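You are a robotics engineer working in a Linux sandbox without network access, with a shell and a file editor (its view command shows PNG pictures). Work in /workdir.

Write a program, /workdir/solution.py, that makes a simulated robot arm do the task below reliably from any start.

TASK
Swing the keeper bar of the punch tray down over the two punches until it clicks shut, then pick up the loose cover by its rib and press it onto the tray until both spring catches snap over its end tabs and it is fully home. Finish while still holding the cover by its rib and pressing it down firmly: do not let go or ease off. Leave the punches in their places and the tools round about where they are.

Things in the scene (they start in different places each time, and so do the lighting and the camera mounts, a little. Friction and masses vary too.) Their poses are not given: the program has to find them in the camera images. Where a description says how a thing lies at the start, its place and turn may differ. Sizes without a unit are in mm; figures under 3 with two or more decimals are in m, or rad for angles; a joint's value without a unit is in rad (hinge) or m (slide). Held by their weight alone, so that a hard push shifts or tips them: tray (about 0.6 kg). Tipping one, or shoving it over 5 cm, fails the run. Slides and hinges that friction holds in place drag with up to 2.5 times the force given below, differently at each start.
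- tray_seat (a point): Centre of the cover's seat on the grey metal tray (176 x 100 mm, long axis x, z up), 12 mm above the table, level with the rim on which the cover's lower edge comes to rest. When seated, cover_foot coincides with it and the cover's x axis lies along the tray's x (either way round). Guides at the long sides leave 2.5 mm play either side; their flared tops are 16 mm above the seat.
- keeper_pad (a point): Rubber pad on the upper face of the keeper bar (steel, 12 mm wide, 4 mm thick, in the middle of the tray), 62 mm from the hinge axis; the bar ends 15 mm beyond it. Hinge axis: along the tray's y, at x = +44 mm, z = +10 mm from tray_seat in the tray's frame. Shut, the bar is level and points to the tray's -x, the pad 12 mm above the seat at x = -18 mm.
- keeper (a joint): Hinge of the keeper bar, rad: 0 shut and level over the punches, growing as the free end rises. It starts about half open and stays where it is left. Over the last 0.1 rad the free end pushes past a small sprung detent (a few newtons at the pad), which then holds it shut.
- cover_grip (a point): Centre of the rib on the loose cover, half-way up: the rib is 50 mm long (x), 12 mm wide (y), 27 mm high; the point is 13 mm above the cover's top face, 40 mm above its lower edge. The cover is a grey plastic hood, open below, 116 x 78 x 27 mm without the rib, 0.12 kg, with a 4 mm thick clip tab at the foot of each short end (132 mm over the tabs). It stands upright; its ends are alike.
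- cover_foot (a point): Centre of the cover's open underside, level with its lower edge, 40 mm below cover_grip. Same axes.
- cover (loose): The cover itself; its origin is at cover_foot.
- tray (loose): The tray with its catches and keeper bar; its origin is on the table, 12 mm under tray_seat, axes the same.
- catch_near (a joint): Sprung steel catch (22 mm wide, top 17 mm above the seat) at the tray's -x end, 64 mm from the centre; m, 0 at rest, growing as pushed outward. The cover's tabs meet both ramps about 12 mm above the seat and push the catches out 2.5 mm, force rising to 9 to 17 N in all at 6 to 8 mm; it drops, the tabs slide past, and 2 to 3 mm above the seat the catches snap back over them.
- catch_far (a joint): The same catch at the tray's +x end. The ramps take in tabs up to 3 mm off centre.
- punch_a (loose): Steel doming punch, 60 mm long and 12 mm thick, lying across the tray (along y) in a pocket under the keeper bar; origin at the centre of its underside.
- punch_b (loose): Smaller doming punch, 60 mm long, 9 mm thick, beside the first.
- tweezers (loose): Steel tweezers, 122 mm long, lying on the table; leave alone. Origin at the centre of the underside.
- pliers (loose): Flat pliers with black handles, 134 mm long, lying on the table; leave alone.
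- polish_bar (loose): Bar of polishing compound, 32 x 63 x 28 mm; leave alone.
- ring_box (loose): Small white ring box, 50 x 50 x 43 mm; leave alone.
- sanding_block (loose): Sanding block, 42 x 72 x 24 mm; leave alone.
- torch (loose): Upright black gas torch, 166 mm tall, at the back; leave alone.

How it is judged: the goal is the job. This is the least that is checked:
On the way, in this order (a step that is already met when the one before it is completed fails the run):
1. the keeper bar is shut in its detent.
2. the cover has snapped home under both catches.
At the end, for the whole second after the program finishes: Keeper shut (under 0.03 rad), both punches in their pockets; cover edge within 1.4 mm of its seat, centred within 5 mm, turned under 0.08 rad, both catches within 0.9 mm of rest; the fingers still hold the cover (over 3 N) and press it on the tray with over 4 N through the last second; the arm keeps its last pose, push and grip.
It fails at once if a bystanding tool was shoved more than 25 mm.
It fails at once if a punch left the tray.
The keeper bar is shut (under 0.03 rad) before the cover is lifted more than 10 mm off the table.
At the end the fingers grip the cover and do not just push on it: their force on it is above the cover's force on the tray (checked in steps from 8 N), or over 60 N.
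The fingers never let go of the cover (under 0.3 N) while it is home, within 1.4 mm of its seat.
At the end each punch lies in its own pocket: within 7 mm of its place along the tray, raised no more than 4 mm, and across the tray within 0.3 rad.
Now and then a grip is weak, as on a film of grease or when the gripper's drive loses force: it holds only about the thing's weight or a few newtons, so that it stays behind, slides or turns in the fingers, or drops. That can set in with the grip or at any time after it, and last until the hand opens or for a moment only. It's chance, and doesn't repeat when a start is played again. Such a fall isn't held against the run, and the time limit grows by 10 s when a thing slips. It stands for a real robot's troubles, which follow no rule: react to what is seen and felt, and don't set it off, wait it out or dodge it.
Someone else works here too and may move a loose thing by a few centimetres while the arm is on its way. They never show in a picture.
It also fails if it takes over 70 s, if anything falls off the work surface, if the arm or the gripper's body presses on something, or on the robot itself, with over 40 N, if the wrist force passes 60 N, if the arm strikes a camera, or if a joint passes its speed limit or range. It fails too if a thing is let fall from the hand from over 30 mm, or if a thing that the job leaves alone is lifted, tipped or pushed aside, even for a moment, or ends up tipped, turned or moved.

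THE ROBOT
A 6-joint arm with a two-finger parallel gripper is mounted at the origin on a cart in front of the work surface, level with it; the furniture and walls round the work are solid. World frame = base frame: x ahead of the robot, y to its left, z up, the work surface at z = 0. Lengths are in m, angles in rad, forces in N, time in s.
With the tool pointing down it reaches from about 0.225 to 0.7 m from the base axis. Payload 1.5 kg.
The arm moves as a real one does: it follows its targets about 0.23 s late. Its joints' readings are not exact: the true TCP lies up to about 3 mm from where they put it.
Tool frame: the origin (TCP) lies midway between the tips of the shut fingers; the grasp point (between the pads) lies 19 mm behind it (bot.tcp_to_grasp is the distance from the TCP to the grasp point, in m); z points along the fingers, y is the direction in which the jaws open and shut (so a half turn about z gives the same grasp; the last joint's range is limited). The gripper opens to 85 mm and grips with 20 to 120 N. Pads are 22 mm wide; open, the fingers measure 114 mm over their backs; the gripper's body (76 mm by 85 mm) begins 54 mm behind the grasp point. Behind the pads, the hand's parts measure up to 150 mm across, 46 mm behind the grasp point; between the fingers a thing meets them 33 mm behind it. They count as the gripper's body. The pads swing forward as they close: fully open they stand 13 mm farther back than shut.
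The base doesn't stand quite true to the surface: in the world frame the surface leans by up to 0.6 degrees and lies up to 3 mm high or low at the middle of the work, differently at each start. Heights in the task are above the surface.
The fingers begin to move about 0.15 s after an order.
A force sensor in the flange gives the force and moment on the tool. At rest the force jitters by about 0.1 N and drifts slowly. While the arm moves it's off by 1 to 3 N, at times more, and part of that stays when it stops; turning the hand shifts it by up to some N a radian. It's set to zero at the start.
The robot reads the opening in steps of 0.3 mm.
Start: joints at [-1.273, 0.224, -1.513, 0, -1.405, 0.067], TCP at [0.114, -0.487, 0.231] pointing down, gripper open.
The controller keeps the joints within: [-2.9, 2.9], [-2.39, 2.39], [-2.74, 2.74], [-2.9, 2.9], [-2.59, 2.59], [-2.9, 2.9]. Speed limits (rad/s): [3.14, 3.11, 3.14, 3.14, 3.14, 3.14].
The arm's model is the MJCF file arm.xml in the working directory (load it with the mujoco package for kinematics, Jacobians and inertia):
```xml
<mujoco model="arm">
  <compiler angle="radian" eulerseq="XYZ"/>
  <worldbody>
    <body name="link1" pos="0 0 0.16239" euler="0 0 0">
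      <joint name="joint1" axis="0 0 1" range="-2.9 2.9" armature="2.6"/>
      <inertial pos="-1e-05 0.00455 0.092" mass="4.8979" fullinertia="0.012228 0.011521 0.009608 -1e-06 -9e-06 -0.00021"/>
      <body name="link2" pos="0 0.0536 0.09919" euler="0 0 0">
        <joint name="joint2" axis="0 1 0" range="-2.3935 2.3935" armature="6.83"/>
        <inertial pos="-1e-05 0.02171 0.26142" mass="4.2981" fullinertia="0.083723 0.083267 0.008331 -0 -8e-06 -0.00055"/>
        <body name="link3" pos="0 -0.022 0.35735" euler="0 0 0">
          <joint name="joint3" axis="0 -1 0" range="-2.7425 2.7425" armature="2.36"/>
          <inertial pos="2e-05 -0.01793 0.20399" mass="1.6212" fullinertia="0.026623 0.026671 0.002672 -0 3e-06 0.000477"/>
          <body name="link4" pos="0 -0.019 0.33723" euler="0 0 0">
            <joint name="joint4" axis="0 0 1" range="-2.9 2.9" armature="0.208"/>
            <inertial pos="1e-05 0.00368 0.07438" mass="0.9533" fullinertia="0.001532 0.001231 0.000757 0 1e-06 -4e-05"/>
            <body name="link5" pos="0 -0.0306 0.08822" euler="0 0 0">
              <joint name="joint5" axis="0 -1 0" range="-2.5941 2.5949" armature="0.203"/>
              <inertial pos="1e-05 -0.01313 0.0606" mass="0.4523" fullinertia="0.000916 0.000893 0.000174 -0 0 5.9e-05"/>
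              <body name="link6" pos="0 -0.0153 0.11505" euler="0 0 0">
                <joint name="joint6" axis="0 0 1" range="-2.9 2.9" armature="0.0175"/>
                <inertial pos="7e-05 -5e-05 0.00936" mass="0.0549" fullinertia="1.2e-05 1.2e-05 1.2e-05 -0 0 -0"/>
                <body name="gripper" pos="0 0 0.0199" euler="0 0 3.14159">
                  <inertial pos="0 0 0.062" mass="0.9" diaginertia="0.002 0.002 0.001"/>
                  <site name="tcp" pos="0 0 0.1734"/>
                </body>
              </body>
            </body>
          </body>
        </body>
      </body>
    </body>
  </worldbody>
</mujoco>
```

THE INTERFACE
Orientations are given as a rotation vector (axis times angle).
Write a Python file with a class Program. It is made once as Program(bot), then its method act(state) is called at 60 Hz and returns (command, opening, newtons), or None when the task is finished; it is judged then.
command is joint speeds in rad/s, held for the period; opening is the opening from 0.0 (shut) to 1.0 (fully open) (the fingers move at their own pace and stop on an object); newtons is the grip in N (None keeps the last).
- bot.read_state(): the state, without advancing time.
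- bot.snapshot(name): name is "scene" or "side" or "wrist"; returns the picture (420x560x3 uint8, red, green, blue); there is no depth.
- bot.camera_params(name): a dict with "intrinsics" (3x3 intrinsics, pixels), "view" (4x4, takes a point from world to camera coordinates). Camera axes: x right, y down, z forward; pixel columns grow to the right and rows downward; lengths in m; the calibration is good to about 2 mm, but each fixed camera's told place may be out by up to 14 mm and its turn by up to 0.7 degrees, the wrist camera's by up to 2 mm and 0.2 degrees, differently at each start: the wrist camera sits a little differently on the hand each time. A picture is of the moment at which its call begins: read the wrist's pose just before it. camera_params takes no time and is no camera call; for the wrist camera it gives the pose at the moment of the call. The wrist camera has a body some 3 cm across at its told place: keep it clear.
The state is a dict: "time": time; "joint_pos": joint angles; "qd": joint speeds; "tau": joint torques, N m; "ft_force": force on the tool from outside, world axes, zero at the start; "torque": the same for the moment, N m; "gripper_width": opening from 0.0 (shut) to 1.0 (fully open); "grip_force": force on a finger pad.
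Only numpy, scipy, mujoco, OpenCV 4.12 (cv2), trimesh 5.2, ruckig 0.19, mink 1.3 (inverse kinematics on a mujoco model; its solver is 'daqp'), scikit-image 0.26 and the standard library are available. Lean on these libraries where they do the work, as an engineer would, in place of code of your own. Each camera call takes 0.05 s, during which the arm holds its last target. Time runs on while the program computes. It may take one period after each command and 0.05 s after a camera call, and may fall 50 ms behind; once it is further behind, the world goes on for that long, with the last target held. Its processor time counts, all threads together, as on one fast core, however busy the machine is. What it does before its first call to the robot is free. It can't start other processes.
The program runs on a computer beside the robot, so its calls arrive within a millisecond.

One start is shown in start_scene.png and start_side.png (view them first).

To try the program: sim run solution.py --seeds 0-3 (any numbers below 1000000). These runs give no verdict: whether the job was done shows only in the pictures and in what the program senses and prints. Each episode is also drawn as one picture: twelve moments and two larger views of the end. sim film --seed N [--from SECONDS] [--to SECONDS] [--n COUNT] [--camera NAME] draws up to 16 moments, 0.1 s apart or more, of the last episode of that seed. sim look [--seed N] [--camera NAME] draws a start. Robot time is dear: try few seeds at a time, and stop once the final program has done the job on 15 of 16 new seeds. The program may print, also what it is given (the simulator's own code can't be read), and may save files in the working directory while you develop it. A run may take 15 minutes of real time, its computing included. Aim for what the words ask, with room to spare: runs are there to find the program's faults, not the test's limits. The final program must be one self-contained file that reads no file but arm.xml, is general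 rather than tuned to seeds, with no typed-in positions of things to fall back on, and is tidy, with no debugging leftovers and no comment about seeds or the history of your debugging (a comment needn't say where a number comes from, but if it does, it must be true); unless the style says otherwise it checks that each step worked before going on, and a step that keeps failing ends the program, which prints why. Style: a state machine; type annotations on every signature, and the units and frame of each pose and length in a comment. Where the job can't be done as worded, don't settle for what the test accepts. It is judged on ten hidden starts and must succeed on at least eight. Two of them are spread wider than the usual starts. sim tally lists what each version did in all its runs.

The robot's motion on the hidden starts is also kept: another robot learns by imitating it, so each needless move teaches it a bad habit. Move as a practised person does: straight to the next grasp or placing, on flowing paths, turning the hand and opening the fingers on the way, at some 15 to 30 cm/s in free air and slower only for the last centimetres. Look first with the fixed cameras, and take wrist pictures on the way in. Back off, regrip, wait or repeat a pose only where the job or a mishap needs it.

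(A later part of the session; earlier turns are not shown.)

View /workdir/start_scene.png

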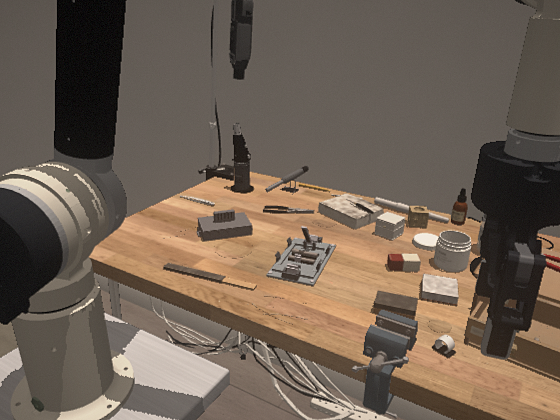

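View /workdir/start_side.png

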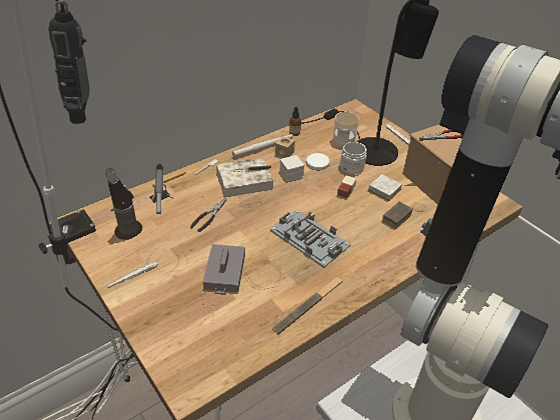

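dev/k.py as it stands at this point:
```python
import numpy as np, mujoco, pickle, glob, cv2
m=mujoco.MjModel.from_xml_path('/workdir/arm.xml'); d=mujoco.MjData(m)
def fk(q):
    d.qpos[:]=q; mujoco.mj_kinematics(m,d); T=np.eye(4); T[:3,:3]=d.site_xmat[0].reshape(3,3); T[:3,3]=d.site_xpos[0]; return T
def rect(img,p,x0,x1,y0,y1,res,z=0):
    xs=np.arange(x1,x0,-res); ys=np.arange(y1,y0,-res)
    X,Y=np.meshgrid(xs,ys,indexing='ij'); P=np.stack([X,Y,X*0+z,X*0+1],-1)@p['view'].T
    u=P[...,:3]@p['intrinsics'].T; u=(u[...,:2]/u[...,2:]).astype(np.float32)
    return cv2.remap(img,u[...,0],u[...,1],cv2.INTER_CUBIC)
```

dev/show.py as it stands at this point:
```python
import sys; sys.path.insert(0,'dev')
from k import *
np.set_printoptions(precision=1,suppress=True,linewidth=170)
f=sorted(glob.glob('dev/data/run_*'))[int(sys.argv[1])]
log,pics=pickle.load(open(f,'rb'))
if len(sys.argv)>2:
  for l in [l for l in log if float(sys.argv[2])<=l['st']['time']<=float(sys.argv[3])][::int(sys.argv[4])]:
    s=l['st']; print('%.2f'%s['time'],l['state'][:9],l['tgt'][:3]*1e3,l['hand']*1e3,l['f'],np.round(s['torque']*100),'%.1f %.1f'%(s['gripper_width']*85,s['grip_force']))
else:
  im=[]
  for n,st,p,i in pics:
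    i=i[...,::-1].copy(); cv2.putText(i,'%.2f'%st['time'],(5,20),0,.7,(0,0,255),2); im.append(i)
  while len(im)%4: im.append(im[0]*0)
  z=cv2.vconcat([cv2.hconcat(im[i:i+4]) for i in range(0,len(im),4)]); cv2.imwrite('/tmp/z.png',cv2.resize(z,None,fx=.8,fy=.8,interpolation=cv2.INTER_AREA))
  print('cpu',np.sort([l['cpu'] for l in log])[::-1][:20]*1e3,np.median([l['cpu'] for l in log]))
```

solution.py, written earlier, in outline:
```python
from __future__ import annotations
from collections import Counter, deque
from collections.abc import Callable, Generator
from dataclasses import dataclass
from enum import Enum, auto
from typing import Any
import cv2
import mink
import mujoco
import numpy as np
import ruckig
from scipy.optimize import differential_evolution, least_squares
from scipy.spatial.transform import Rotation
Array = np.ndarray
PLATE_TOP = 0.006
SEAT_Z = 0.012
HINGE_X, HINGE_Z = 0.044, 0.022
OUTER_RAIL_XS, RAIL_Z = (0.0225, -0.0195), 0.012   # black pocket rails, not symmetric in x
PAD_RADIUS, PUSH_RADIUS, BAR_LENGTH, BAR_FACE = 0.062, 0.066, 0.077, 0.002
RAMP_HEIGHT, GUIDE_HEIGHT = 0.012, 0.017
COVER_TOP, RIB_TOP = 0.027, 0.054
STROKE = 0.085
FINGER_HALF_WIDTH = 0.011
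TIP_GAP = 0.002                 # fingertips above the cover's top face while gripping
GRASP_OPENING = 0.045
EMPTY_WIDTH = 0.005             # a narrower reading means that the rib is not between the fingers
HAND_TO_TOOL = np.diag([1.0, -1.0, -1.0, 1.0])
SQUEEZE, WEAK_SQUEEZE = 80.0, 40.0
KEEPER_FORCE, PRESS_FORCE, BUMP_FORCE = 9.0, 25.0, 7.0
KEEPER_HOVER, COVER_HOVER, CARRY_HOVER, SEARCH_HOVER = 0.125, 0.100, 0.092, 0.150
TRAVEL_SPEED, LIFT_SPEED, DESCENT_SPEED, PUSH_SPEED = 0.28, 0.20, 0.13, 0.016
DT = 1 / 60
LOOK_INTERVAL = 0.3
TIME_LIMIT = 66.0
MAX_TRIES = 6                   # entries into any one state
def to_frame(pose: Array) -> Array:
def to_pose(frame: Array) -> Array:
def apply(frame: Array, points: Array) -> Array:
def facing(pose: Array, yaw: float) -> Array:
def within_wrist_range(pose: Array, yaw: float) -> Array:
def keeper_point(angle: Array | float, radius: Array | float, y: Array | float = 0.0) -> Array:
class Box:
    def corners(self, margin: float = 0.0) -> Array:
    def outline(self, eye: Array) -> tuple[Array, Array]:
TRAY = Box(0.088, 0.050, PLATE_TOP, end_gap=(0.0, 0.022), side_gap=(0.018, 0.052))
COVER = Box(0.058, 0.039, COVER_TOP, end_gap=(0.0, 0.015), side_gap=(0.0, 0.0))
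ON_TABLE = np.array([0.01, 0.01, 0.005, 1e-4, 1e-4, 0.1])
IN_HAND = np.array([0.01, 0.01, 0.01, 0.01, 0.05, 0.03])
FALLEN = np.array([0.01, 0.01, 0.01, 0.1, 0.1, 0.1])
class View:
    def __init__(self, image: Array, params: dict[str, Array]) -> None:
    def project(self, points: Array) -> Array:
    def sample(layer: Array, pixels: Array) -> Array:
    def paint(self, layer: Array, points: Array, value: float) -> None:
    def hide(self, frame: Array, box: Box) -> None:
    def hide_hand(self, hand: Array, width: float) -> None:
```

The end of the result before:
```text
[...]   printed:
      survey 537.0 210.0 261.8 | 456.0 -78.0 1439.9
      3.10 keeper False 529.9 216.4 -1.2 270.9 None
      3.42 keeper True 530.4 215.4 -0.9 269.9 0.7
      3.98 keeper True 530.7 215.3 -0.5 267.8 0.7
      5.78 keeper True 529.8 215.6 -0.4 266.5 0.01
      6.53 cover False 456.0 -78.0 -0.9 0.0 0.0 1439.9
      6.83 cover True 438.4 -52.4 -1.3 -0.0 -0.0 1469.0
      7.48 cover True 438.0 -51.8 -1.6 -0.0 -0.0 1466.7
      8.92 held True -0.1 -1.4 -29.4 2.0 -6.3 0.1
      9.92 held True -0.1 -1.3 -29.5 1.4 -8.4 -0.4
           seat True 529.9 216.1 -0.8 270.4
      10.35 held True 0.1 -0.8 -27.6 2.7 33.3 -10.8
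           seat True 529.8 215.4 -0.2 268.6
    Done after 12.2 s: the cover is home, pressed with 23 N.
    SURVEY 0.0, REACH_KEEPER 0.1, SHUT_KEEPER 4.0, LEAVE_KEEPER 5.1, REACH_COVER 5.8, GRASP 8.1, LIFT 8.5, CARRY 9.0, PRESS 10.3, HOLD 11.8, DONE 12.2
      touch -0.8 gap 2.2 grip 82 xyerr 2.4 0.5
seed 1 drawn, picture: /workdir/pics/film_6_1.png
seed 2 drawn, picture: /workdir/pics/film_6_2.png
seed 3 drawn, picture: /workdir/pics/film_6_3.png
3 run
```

```bash
cd /workdir; cat > dev/t4.py <<'E'
import sys; sys.path.insert(0,'dev'); sys.path.insert(0,'.')
from k import *; import solution as S
np.set_printoptions(precision=1,suppress=True,linewidth=150)
o=[]
for f in sorted(glob.glob('dev/data/run_*'))[-3:]:
    log,pics=pickle.load(open(f,'rb'))
    held=[l for l in log if l['state']=='CARRY'][0]['held']
    for n,st,p,im in pics[-3:]:
        v=S.View(im,p); H=fk(st['joint_pos'])@S.HAND_TO_TOOL; v.hide_hand(H,st['gripper_width']*.085)
        v.paint(v.backdrop,S.apply(S.to_frame(log[-1]['tray']),S.TRAY.corners()),1.)
        pts,px,ac,seen=S.find_edges(v,S.COVER,S.to_pose(H@held),9)
        b=cv2.resize(im[70:320,160:410,::-1],None,fx=2.6,fy=2.6,interpolation=cv2.INTER_CUBIC)
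        for u,c in ((v.project(S.apply(H@held,pts)),(0,255,0)),(px,(0,0,255))):
            for a in u: cv2.circle(b,tuple(((a+.5-(160,70))*2.6).astype(int)),1,c,-1)
        o.append(b)
cv2.imwrite('/tmp/z.png',cv2.vconcat([cv2.hconcat(o[i:i+3]) for i in range(0,9,3)]))
E
python dev/t4.py; python dev/show.py -1 10.3 13 4
```

View /tmp/z.png

```text
10.30 PRESS [ 536.3 -177.1   50.9] [ 536.9 -177.1   56.3   -0.6   -1.   279.9] [1.8] [-6. 33. 16.] 10.3 79.6
10.37 PRESS [ 536.3 -177.1   49.9] [ 536.5 -177.4   55.1   -0.6   -0.2  279.9] [4.7] [11. 28. 18.] 10.3 80.1
10.43 PRESS [ 536.3 -177.1   48.8] [ 537.  -177.5   54.3   -1.4   -1.5  280. ] [7.] [13. 33. 18.] 10.3 80.5
10.50 PRESS [ 536.3 -177.1   47.7] [ 537.4 -177.6   53.5   -1.9   -2.3  279.9] [8.9] [10. 36. 18.] 10.3 80.7
10.57 PRESS [ 536.3 -177.1   46.7] [ 537.6 -177.7   52.6   -2.2   -2.7  279.9] [10.4] [ 6. 42. 19.] 10.3 81.1
10.63 PRESS [ 536.3 -177.1   45.7] [ 537.8 -177.7   51.9   -2.5   -3.2  279.9] [11.4] [17. 34. 19.] 10.3 81.2
10.70 PRESS [ 536.3 -177.1   44.6] [ 537.7 -177.8   50.7   -2.6   -3.1  280. ] [7.9] [-8. 44. 14.] 10.3 80.6
10.77 PRESS [ 536.3 -177.1   43.6] [ 537.2 -177.8   48.9   -2.3   -1.8  280.2] [3.5] [-13.  32.  15.] 10.3 80.1
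10.83 PRESS [ 536.3 -177.1   42.5] [ 537.  -177.7   47.3   -1.9   -1.3  280.2] [1.3] [-11.  20.  16.] 10.3 79.5
10.90 PRESS [ 536.3 -177.1   41.8] [ 536.6 -177.5   45.3   -1.3   -0.4  280.2] [-5.1] [ 14. -10.  18.] 10.3 79.0
10.97 PRESS [ 536.3 -177.1   41.2] [ 536.5 -177.6   44.3   -1.2   -0.1  280.4] [5.8] [12. 23. 18.] 10.3 80.6
11.03 PRESS [ 536.3 -177.1   40.9] [ 536.5 -177.6   44.3   -1.2   -0.   280.4] [11.7] [19. 41. 19.] 10.3 81.1
11.10 PRESS [ 536.3 -177.1   40.6] [ 536.7 -177.6   44.3   -1.5   -0.6  280.4] [13.] [41. 63. 18.] 10.3 81.3
11.17 PRESS [ 536.3 -177.1   40.4] [ 536.8 -177.6   44.3   -1.7   -0.9  280.4] [20.1] [ 60. 100.  16.] 10.3 82.3
11.23 HOLD [ 536.3 -177.1   40.3] [ 536.8 -177.6   44.3   -1.7   -0.9  280.4] [22.6] [ 62. 106.  17.] 10.3 82.5
11.30 HOLD [ 536.3 -177.1   40.2] [ 536.8 -177.6   44.2   -1.7   -0.8  280.4] [24.8] [ 67. 115.  17.] 10.3 82.9
11.37 HOLD [ 536.3 -177.1   40.2] [ 536.8 -177.6   44.2   -1.7   -0.8  280.4] [26.] [ 70. 119.  16.] 10.3 83.0
11.43 HOLD [ 536.3 -177.1   40.2] [ 536.8 -177.6   44.2   -1.7   -0.8  280.4] [27.] [ 71. 122.  17.] 10.3 83.2
```

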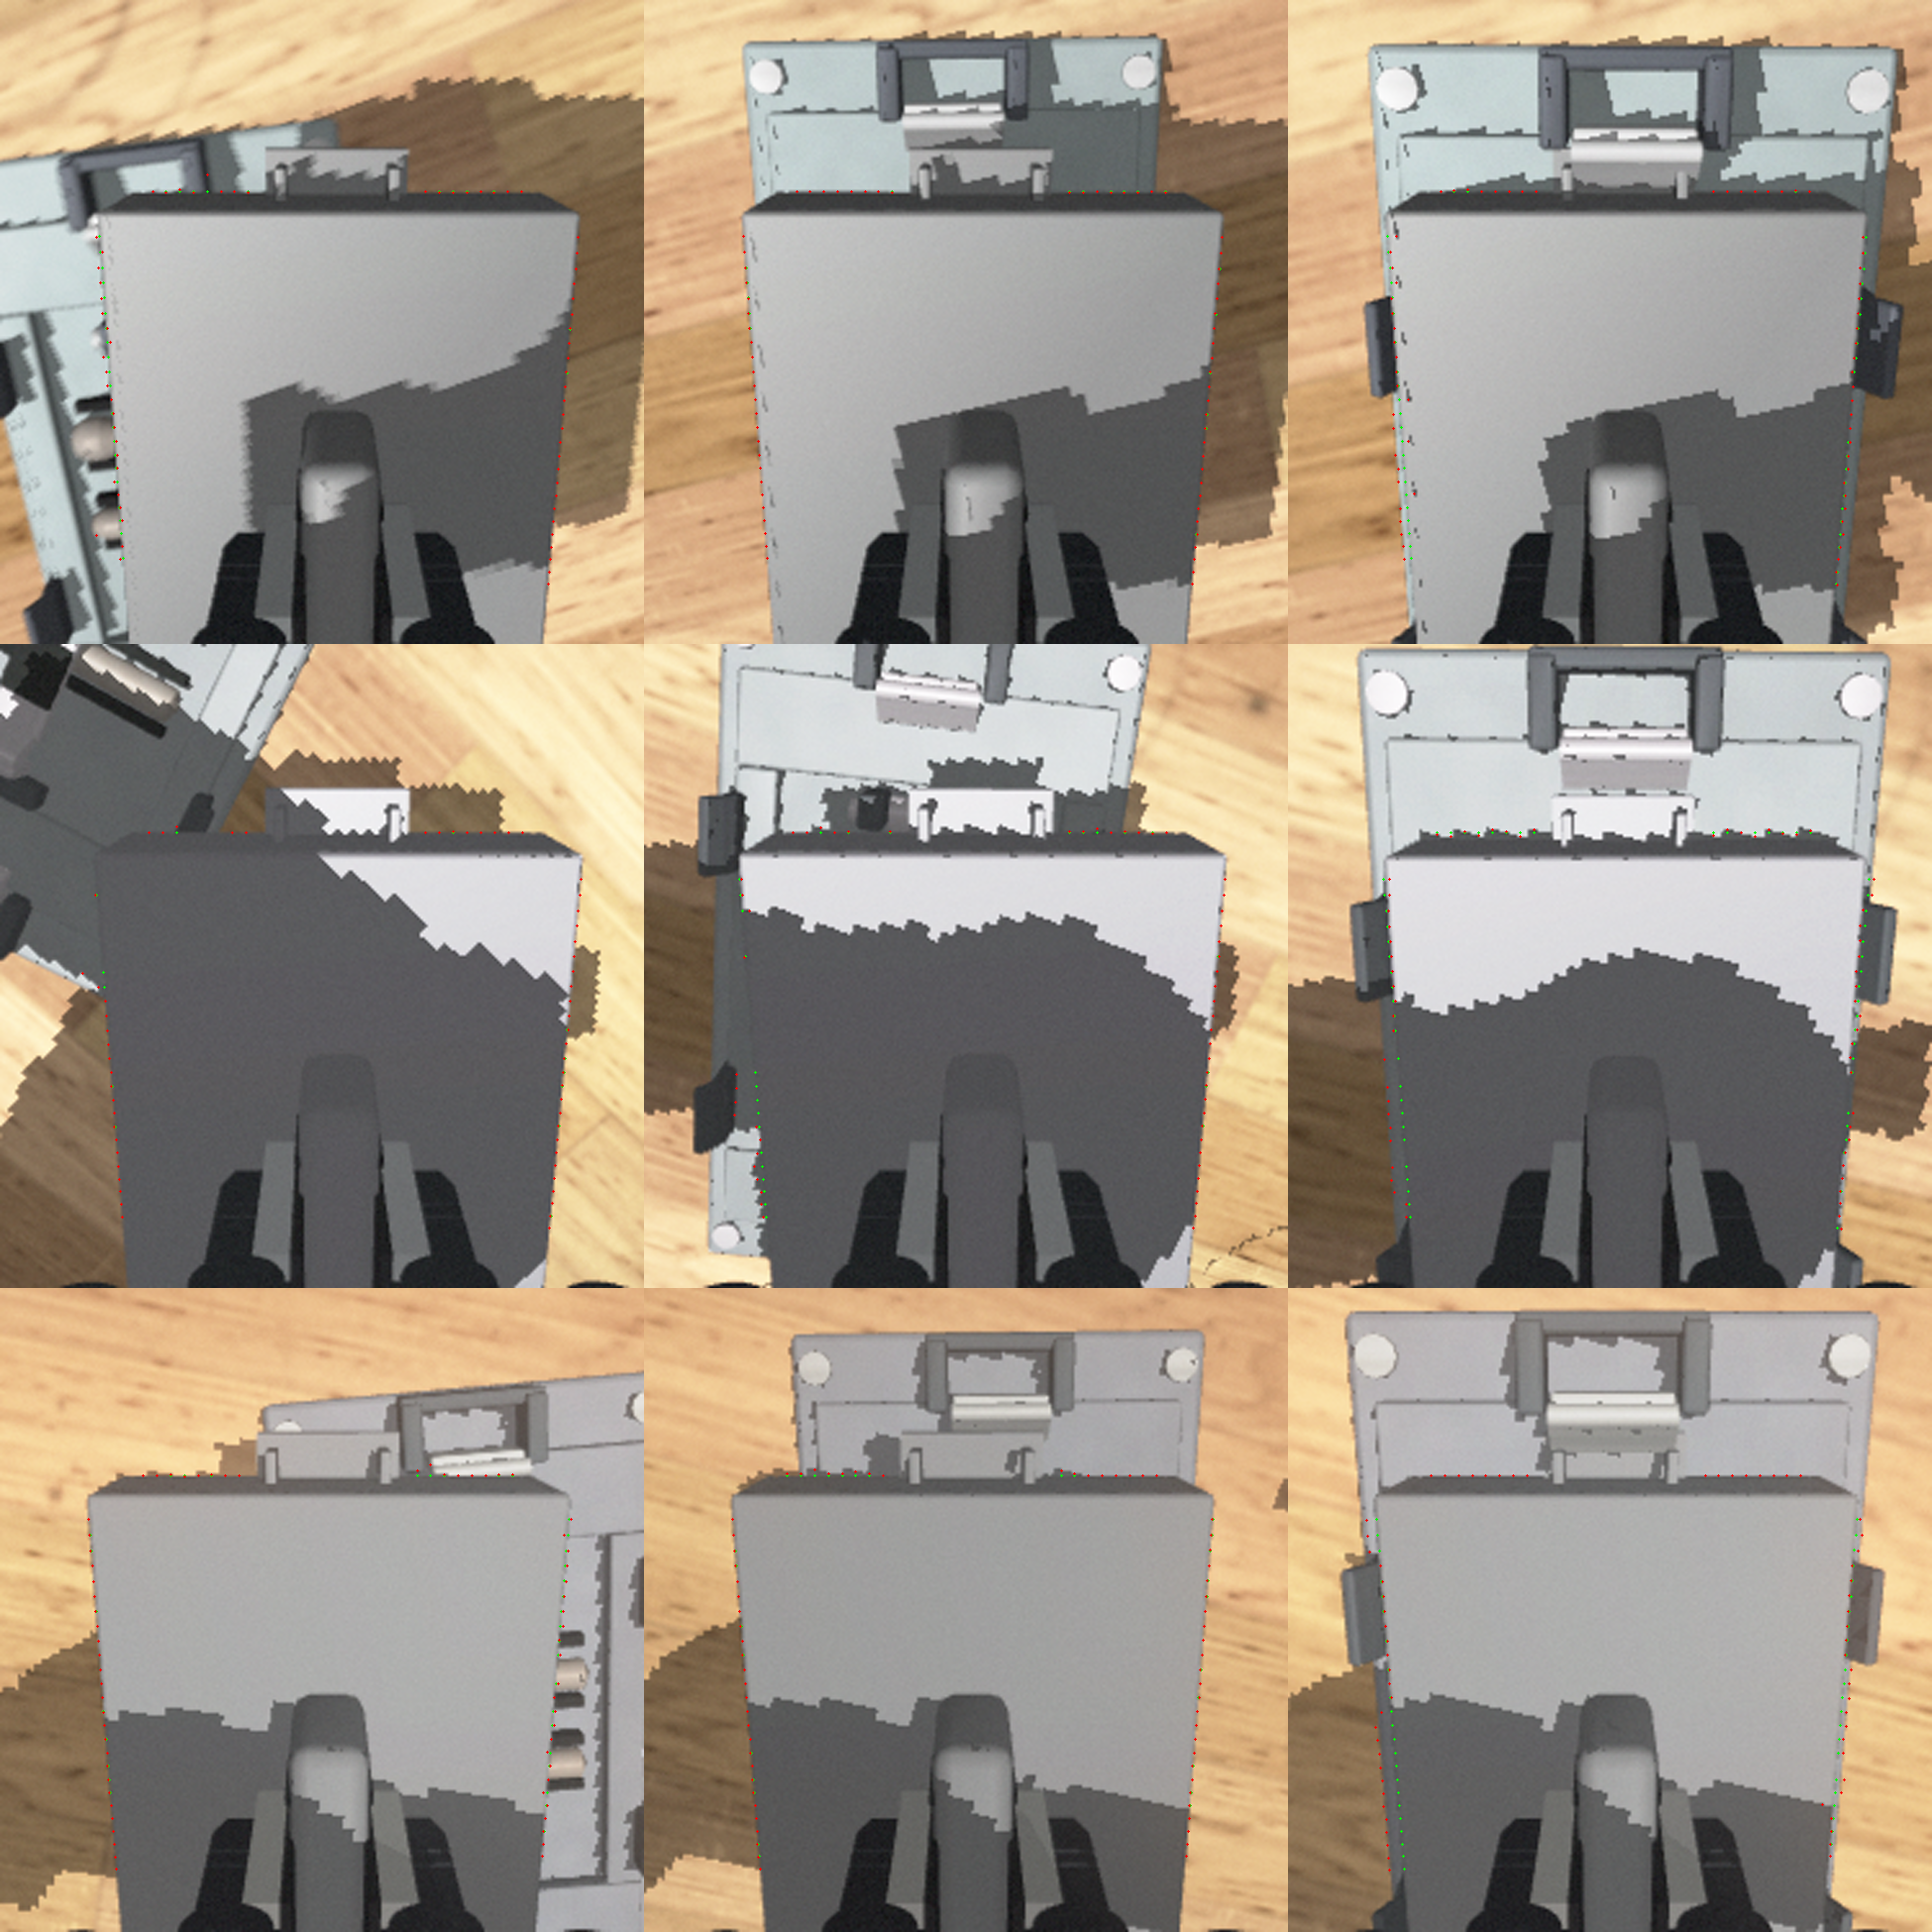

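```bash
cd /workdir; cat > dev/t5.py <<'E'
import sys; sys.path.insert(0,'dev'); sys.path.insert(0,'.')
from k import *; import solution as S
np.set_printoptions(precision=1,suppress=True,linewidth=150)
for f in sorted(glob.glob('dev/data/run_*'))[-int(sys.argv[1]):]:
    log,pics=pickle.load(open(f,'rb'))
    held=[l for l in log if l['state']=='CARRY'][0]['held']
    print(f,log[-1]['tray']*1e3, log[-1]['st']['time'])
    for n,st,p,im in pics[-2:]:
        v=S.View(im,p); H=fk(st['joint_pos'])@S.HAND_TO_TOOL; v.hide_hand(H,st['gripper_width']*.085); v.hide(H@held,S.COVER)
        T=S.track(v,S.TRAY,log[-1]['tray'])
        if T is not None: print('  ',T*1e3,'cover in tray',S.to_pose(np.linalg.inv(S.to_frame(T))@H@held)*1e3, 'hand',S.to_pose(H)*1e3)
E
python dev/t5.py 3; python dev/show.py -2 10.3 13 4
```

```text
dev/data/run_1799219646564297309.pkl [ 490.6  231.7    1.2   -0.     0.  -234.2] 11.8667
   [ 490.6  231.7    1.2   -0.     0.  -234.2] cover in tray [  1.   -4.8  60.9  -3.7   5.2 -14.5] hand [ 491.9  228.1   93.    -1.1    1.3 -247.1]
   [ 488.5  232.     1.4   -0.     0.  -237.1] cover in tray [ 3.5  1.2 12.6 -0.3 -0.   3.2] hand [ 493.5  233.5   44.8    2.3   -3.9 -232.4]
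dev/data/run_1799219646564505929.pkl [529.8 215.4  -0.2   0.   -0.  268.6] 12.2333
   [529.8 215.4  -0.2   0.   -0.  268.6] cover in tray [-11.8 -19.4  61.1   2.3 -13.4 105.4] hand [523.  194.8  90.3   0.3  -7.1 373.9]
   [534.9 216.7  -0.   -0.   -0.  272.9] cover in tray [ -2.8  -0.5  12.1   1.2 -46.5   7.3] hand [531.  216.5  41.5  -0.8 -40.2 280. ]
dev/data/run_1799219646564505989.pkl [ 536.3 -177.     0.5    0.     0.   280.2] 11.4833
   [ 536.3 -177.1    0.5    0.     0.   280.2] cover in tray [ 2.8  7.3 64.6 -3.4  8.2 -8.4] hand [ 537.1 -169.2   95.5   -1.1   -2.1  270.6]
   [ 536.  -177.1    0.4   -0.     0.   280.3] cover in tray [ 0.5 -0.7 13.5 -4.   9.5  1.2] hand [ 536.8 -177.6   44.2   -1.7   -0.8  280.4]
10.30 CARRY [529.1 215.9  72.2] [520.2 186.8  92.5  -0.   -6.5 407.1] [0.3] [ 3.  4. -1.] 10.3 78.3
10.42 PRESS [529.5 217.2  63.6] [524.7 202.8  85.5   0.3  -3.4 338.5] [-0.3] [ 5.  1. -1.] 10.3 78.3
10.48 PRESS [529.1 216.8  56.5] [524.9 207.9  79.5  -0.3   2.5 313.5] [-0.6] [ 3.  5. -1.] 10.3 78.3
10.55 PRESS [528.6 216.1  53. ] [525.9 211.6  73.7  -0.4   2.8 297.1] [0.5] [ 2.  4. -1.] 10.3 78.3
10.62 PRESS [528.6 215.9  51.7] [527.4 214.1  68.1   0.1  -0.8 287.5] [-0.9] [-1.  7. -0.] 10.3 78.3
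10.68 PRESS [528.6 215.9  50.6] [530.3 216.3  64.4   1.4 -10.7 282.6] [-0.5] [ 5. -0. -0.] 10.3 78.3
10.75 PRESS [528.6 215.9  49.6] [531.4 216.9  60.8   1.  -19.4 280.7] [-0.4] [-0.  1. -0.] 10.3 78.3
10.82 PRESS [528.6 215.9  48.5] [530.3 216.4  56.3   0.3 -22.8 279.7] [0.2] [-0.  5.  0.] 10.3 78.3
10.88 PRESS [528.6 215.9  47.4] [529.1 215.9  52.8  -0.2 -25.1 279.3] [0.3] [  9. -24.  -3.] 10.3 78.6
10.95 PRESS [528.6 215.9  46.4] [529.4 216.   51.3  -0.7 -29.1 279.5] [7.6] [-3. 11. -4.] 10.3 79.3
11.02 PRESS [528.6 215.9  45.3] [529.7 216.1  50.4  -0.8 -31.8 279.4] [7.9] [-6.  7. -4.] 10.3 79.4
11.08 PRESS [528.6 215.9  44.2] [529.7 216.1  49.5  -0.5 -33.6 279.3] [6.3] [-6.  9. -4.] 10.3 79.3
11.15 PRESS [528.6 215.9  43.2] [529.7 216.2  48.8  -0.3 -34.7 279.1] [6.9] [-11.  17.  -4.] 10.3 79.4
11.22 PRESS [528.6 215.9  42.1] [529.8 216.2  48.4  -0.1 -35.9 279. ] [7.4] [-16.  26.  -4.] 10.3 79.4
11.28 PRESS [528.6 215.9  41. ] [529.9 216.3  48.    0.1 -37.  279.1] [7.6] [-20.  36.  -6.] 10.3 79.4
11.35 PRESS [528.6 215.9  40. ] [530.1 216.5  47.6   0.3 -38.1 279.1] [9.] [-11.  29.  -2.] 10.3 79.5
11.42 PRESS [528.6 215.9  38.9] [530.4 216.6  46.8   0.5 -39.2 279.2] [8.7] [-9. 23. -2.] 10.3 79.6
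11.48 PRESS [528.6 215.9  38.3] [530.2 216.6  45.1   0.5 -38.8 279.2] [-1.3] [ 1.  9. -2.] 10.3 78.1
11.55 PRESS [528.6 215.9  37.7] [529.8 216.4  43.1   0.2 -37.7 279.3] [4.1] [-6.  8. -0.] 10.3 79.3
11.62 PRESS [528.6 215.9  37.3] [530.3 216.4  42.4  -0.3 -38.4 279.7] [15.4] [ 8. 63. -3.] 10.3 80.6
11.68 PRESS [528.6 215.9  37.2] [530.4 216.4  42.3  -0.3 -38.7 279.8] [17.7] [-1. 90. -2.] 10.3 80.9
11.75 PRESS [528.6 215.9  37. ] [530.5 216.4  42.1  -0.4 -38.9 279.8] [19.7] [ -6. 109.  -2.] 10.3 81.3
11.82 HOLD [528.6 215.9  36.9] [530.6 216.4  42.   -0.5 -39.1 279.9] [21.9] [ -9. 124.  -2.] 10.3 81.6
11.88 HOLD [528.6 215.9  36.8] [530.8 216.5  41.7  -0.5 -40.  279.8] [17.3] [-22.  71.   5.] 10.3 80.8
11.95 HOLD [528.6 215.9  36.7] [531.  216.5  41.5  -0.8 -40.2 280. ] [22.1] [-10. 102.   7.] 10.3 81.8
12.02 HOLD [528.6 215.9  36.6] [531.  216.5  41.5  -0.8 -40.1 280. ] [23.2] [-10. 103.   6.] 10.3 81.8
12.08 HOLD [528.6 215.9  36.6] [531.  216.5  41.5  -0.8 -40.2 280. ] [23.] [-10. 102.   7.] 10.3 81.8
12.15 HOLD [528.6 215.9  36.5] [531.  216.5  41.5  -0.8 -40.2 280. ] [23.1] [ -9. 101.   7.] 10.3 81.8
12.22 HOLD [528.6 215.9  36.5] [531.  216.5  41.5  -0.8 -40.1 280. ] [22.9] [-10. 102.   6.] 10.3 81.8
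```

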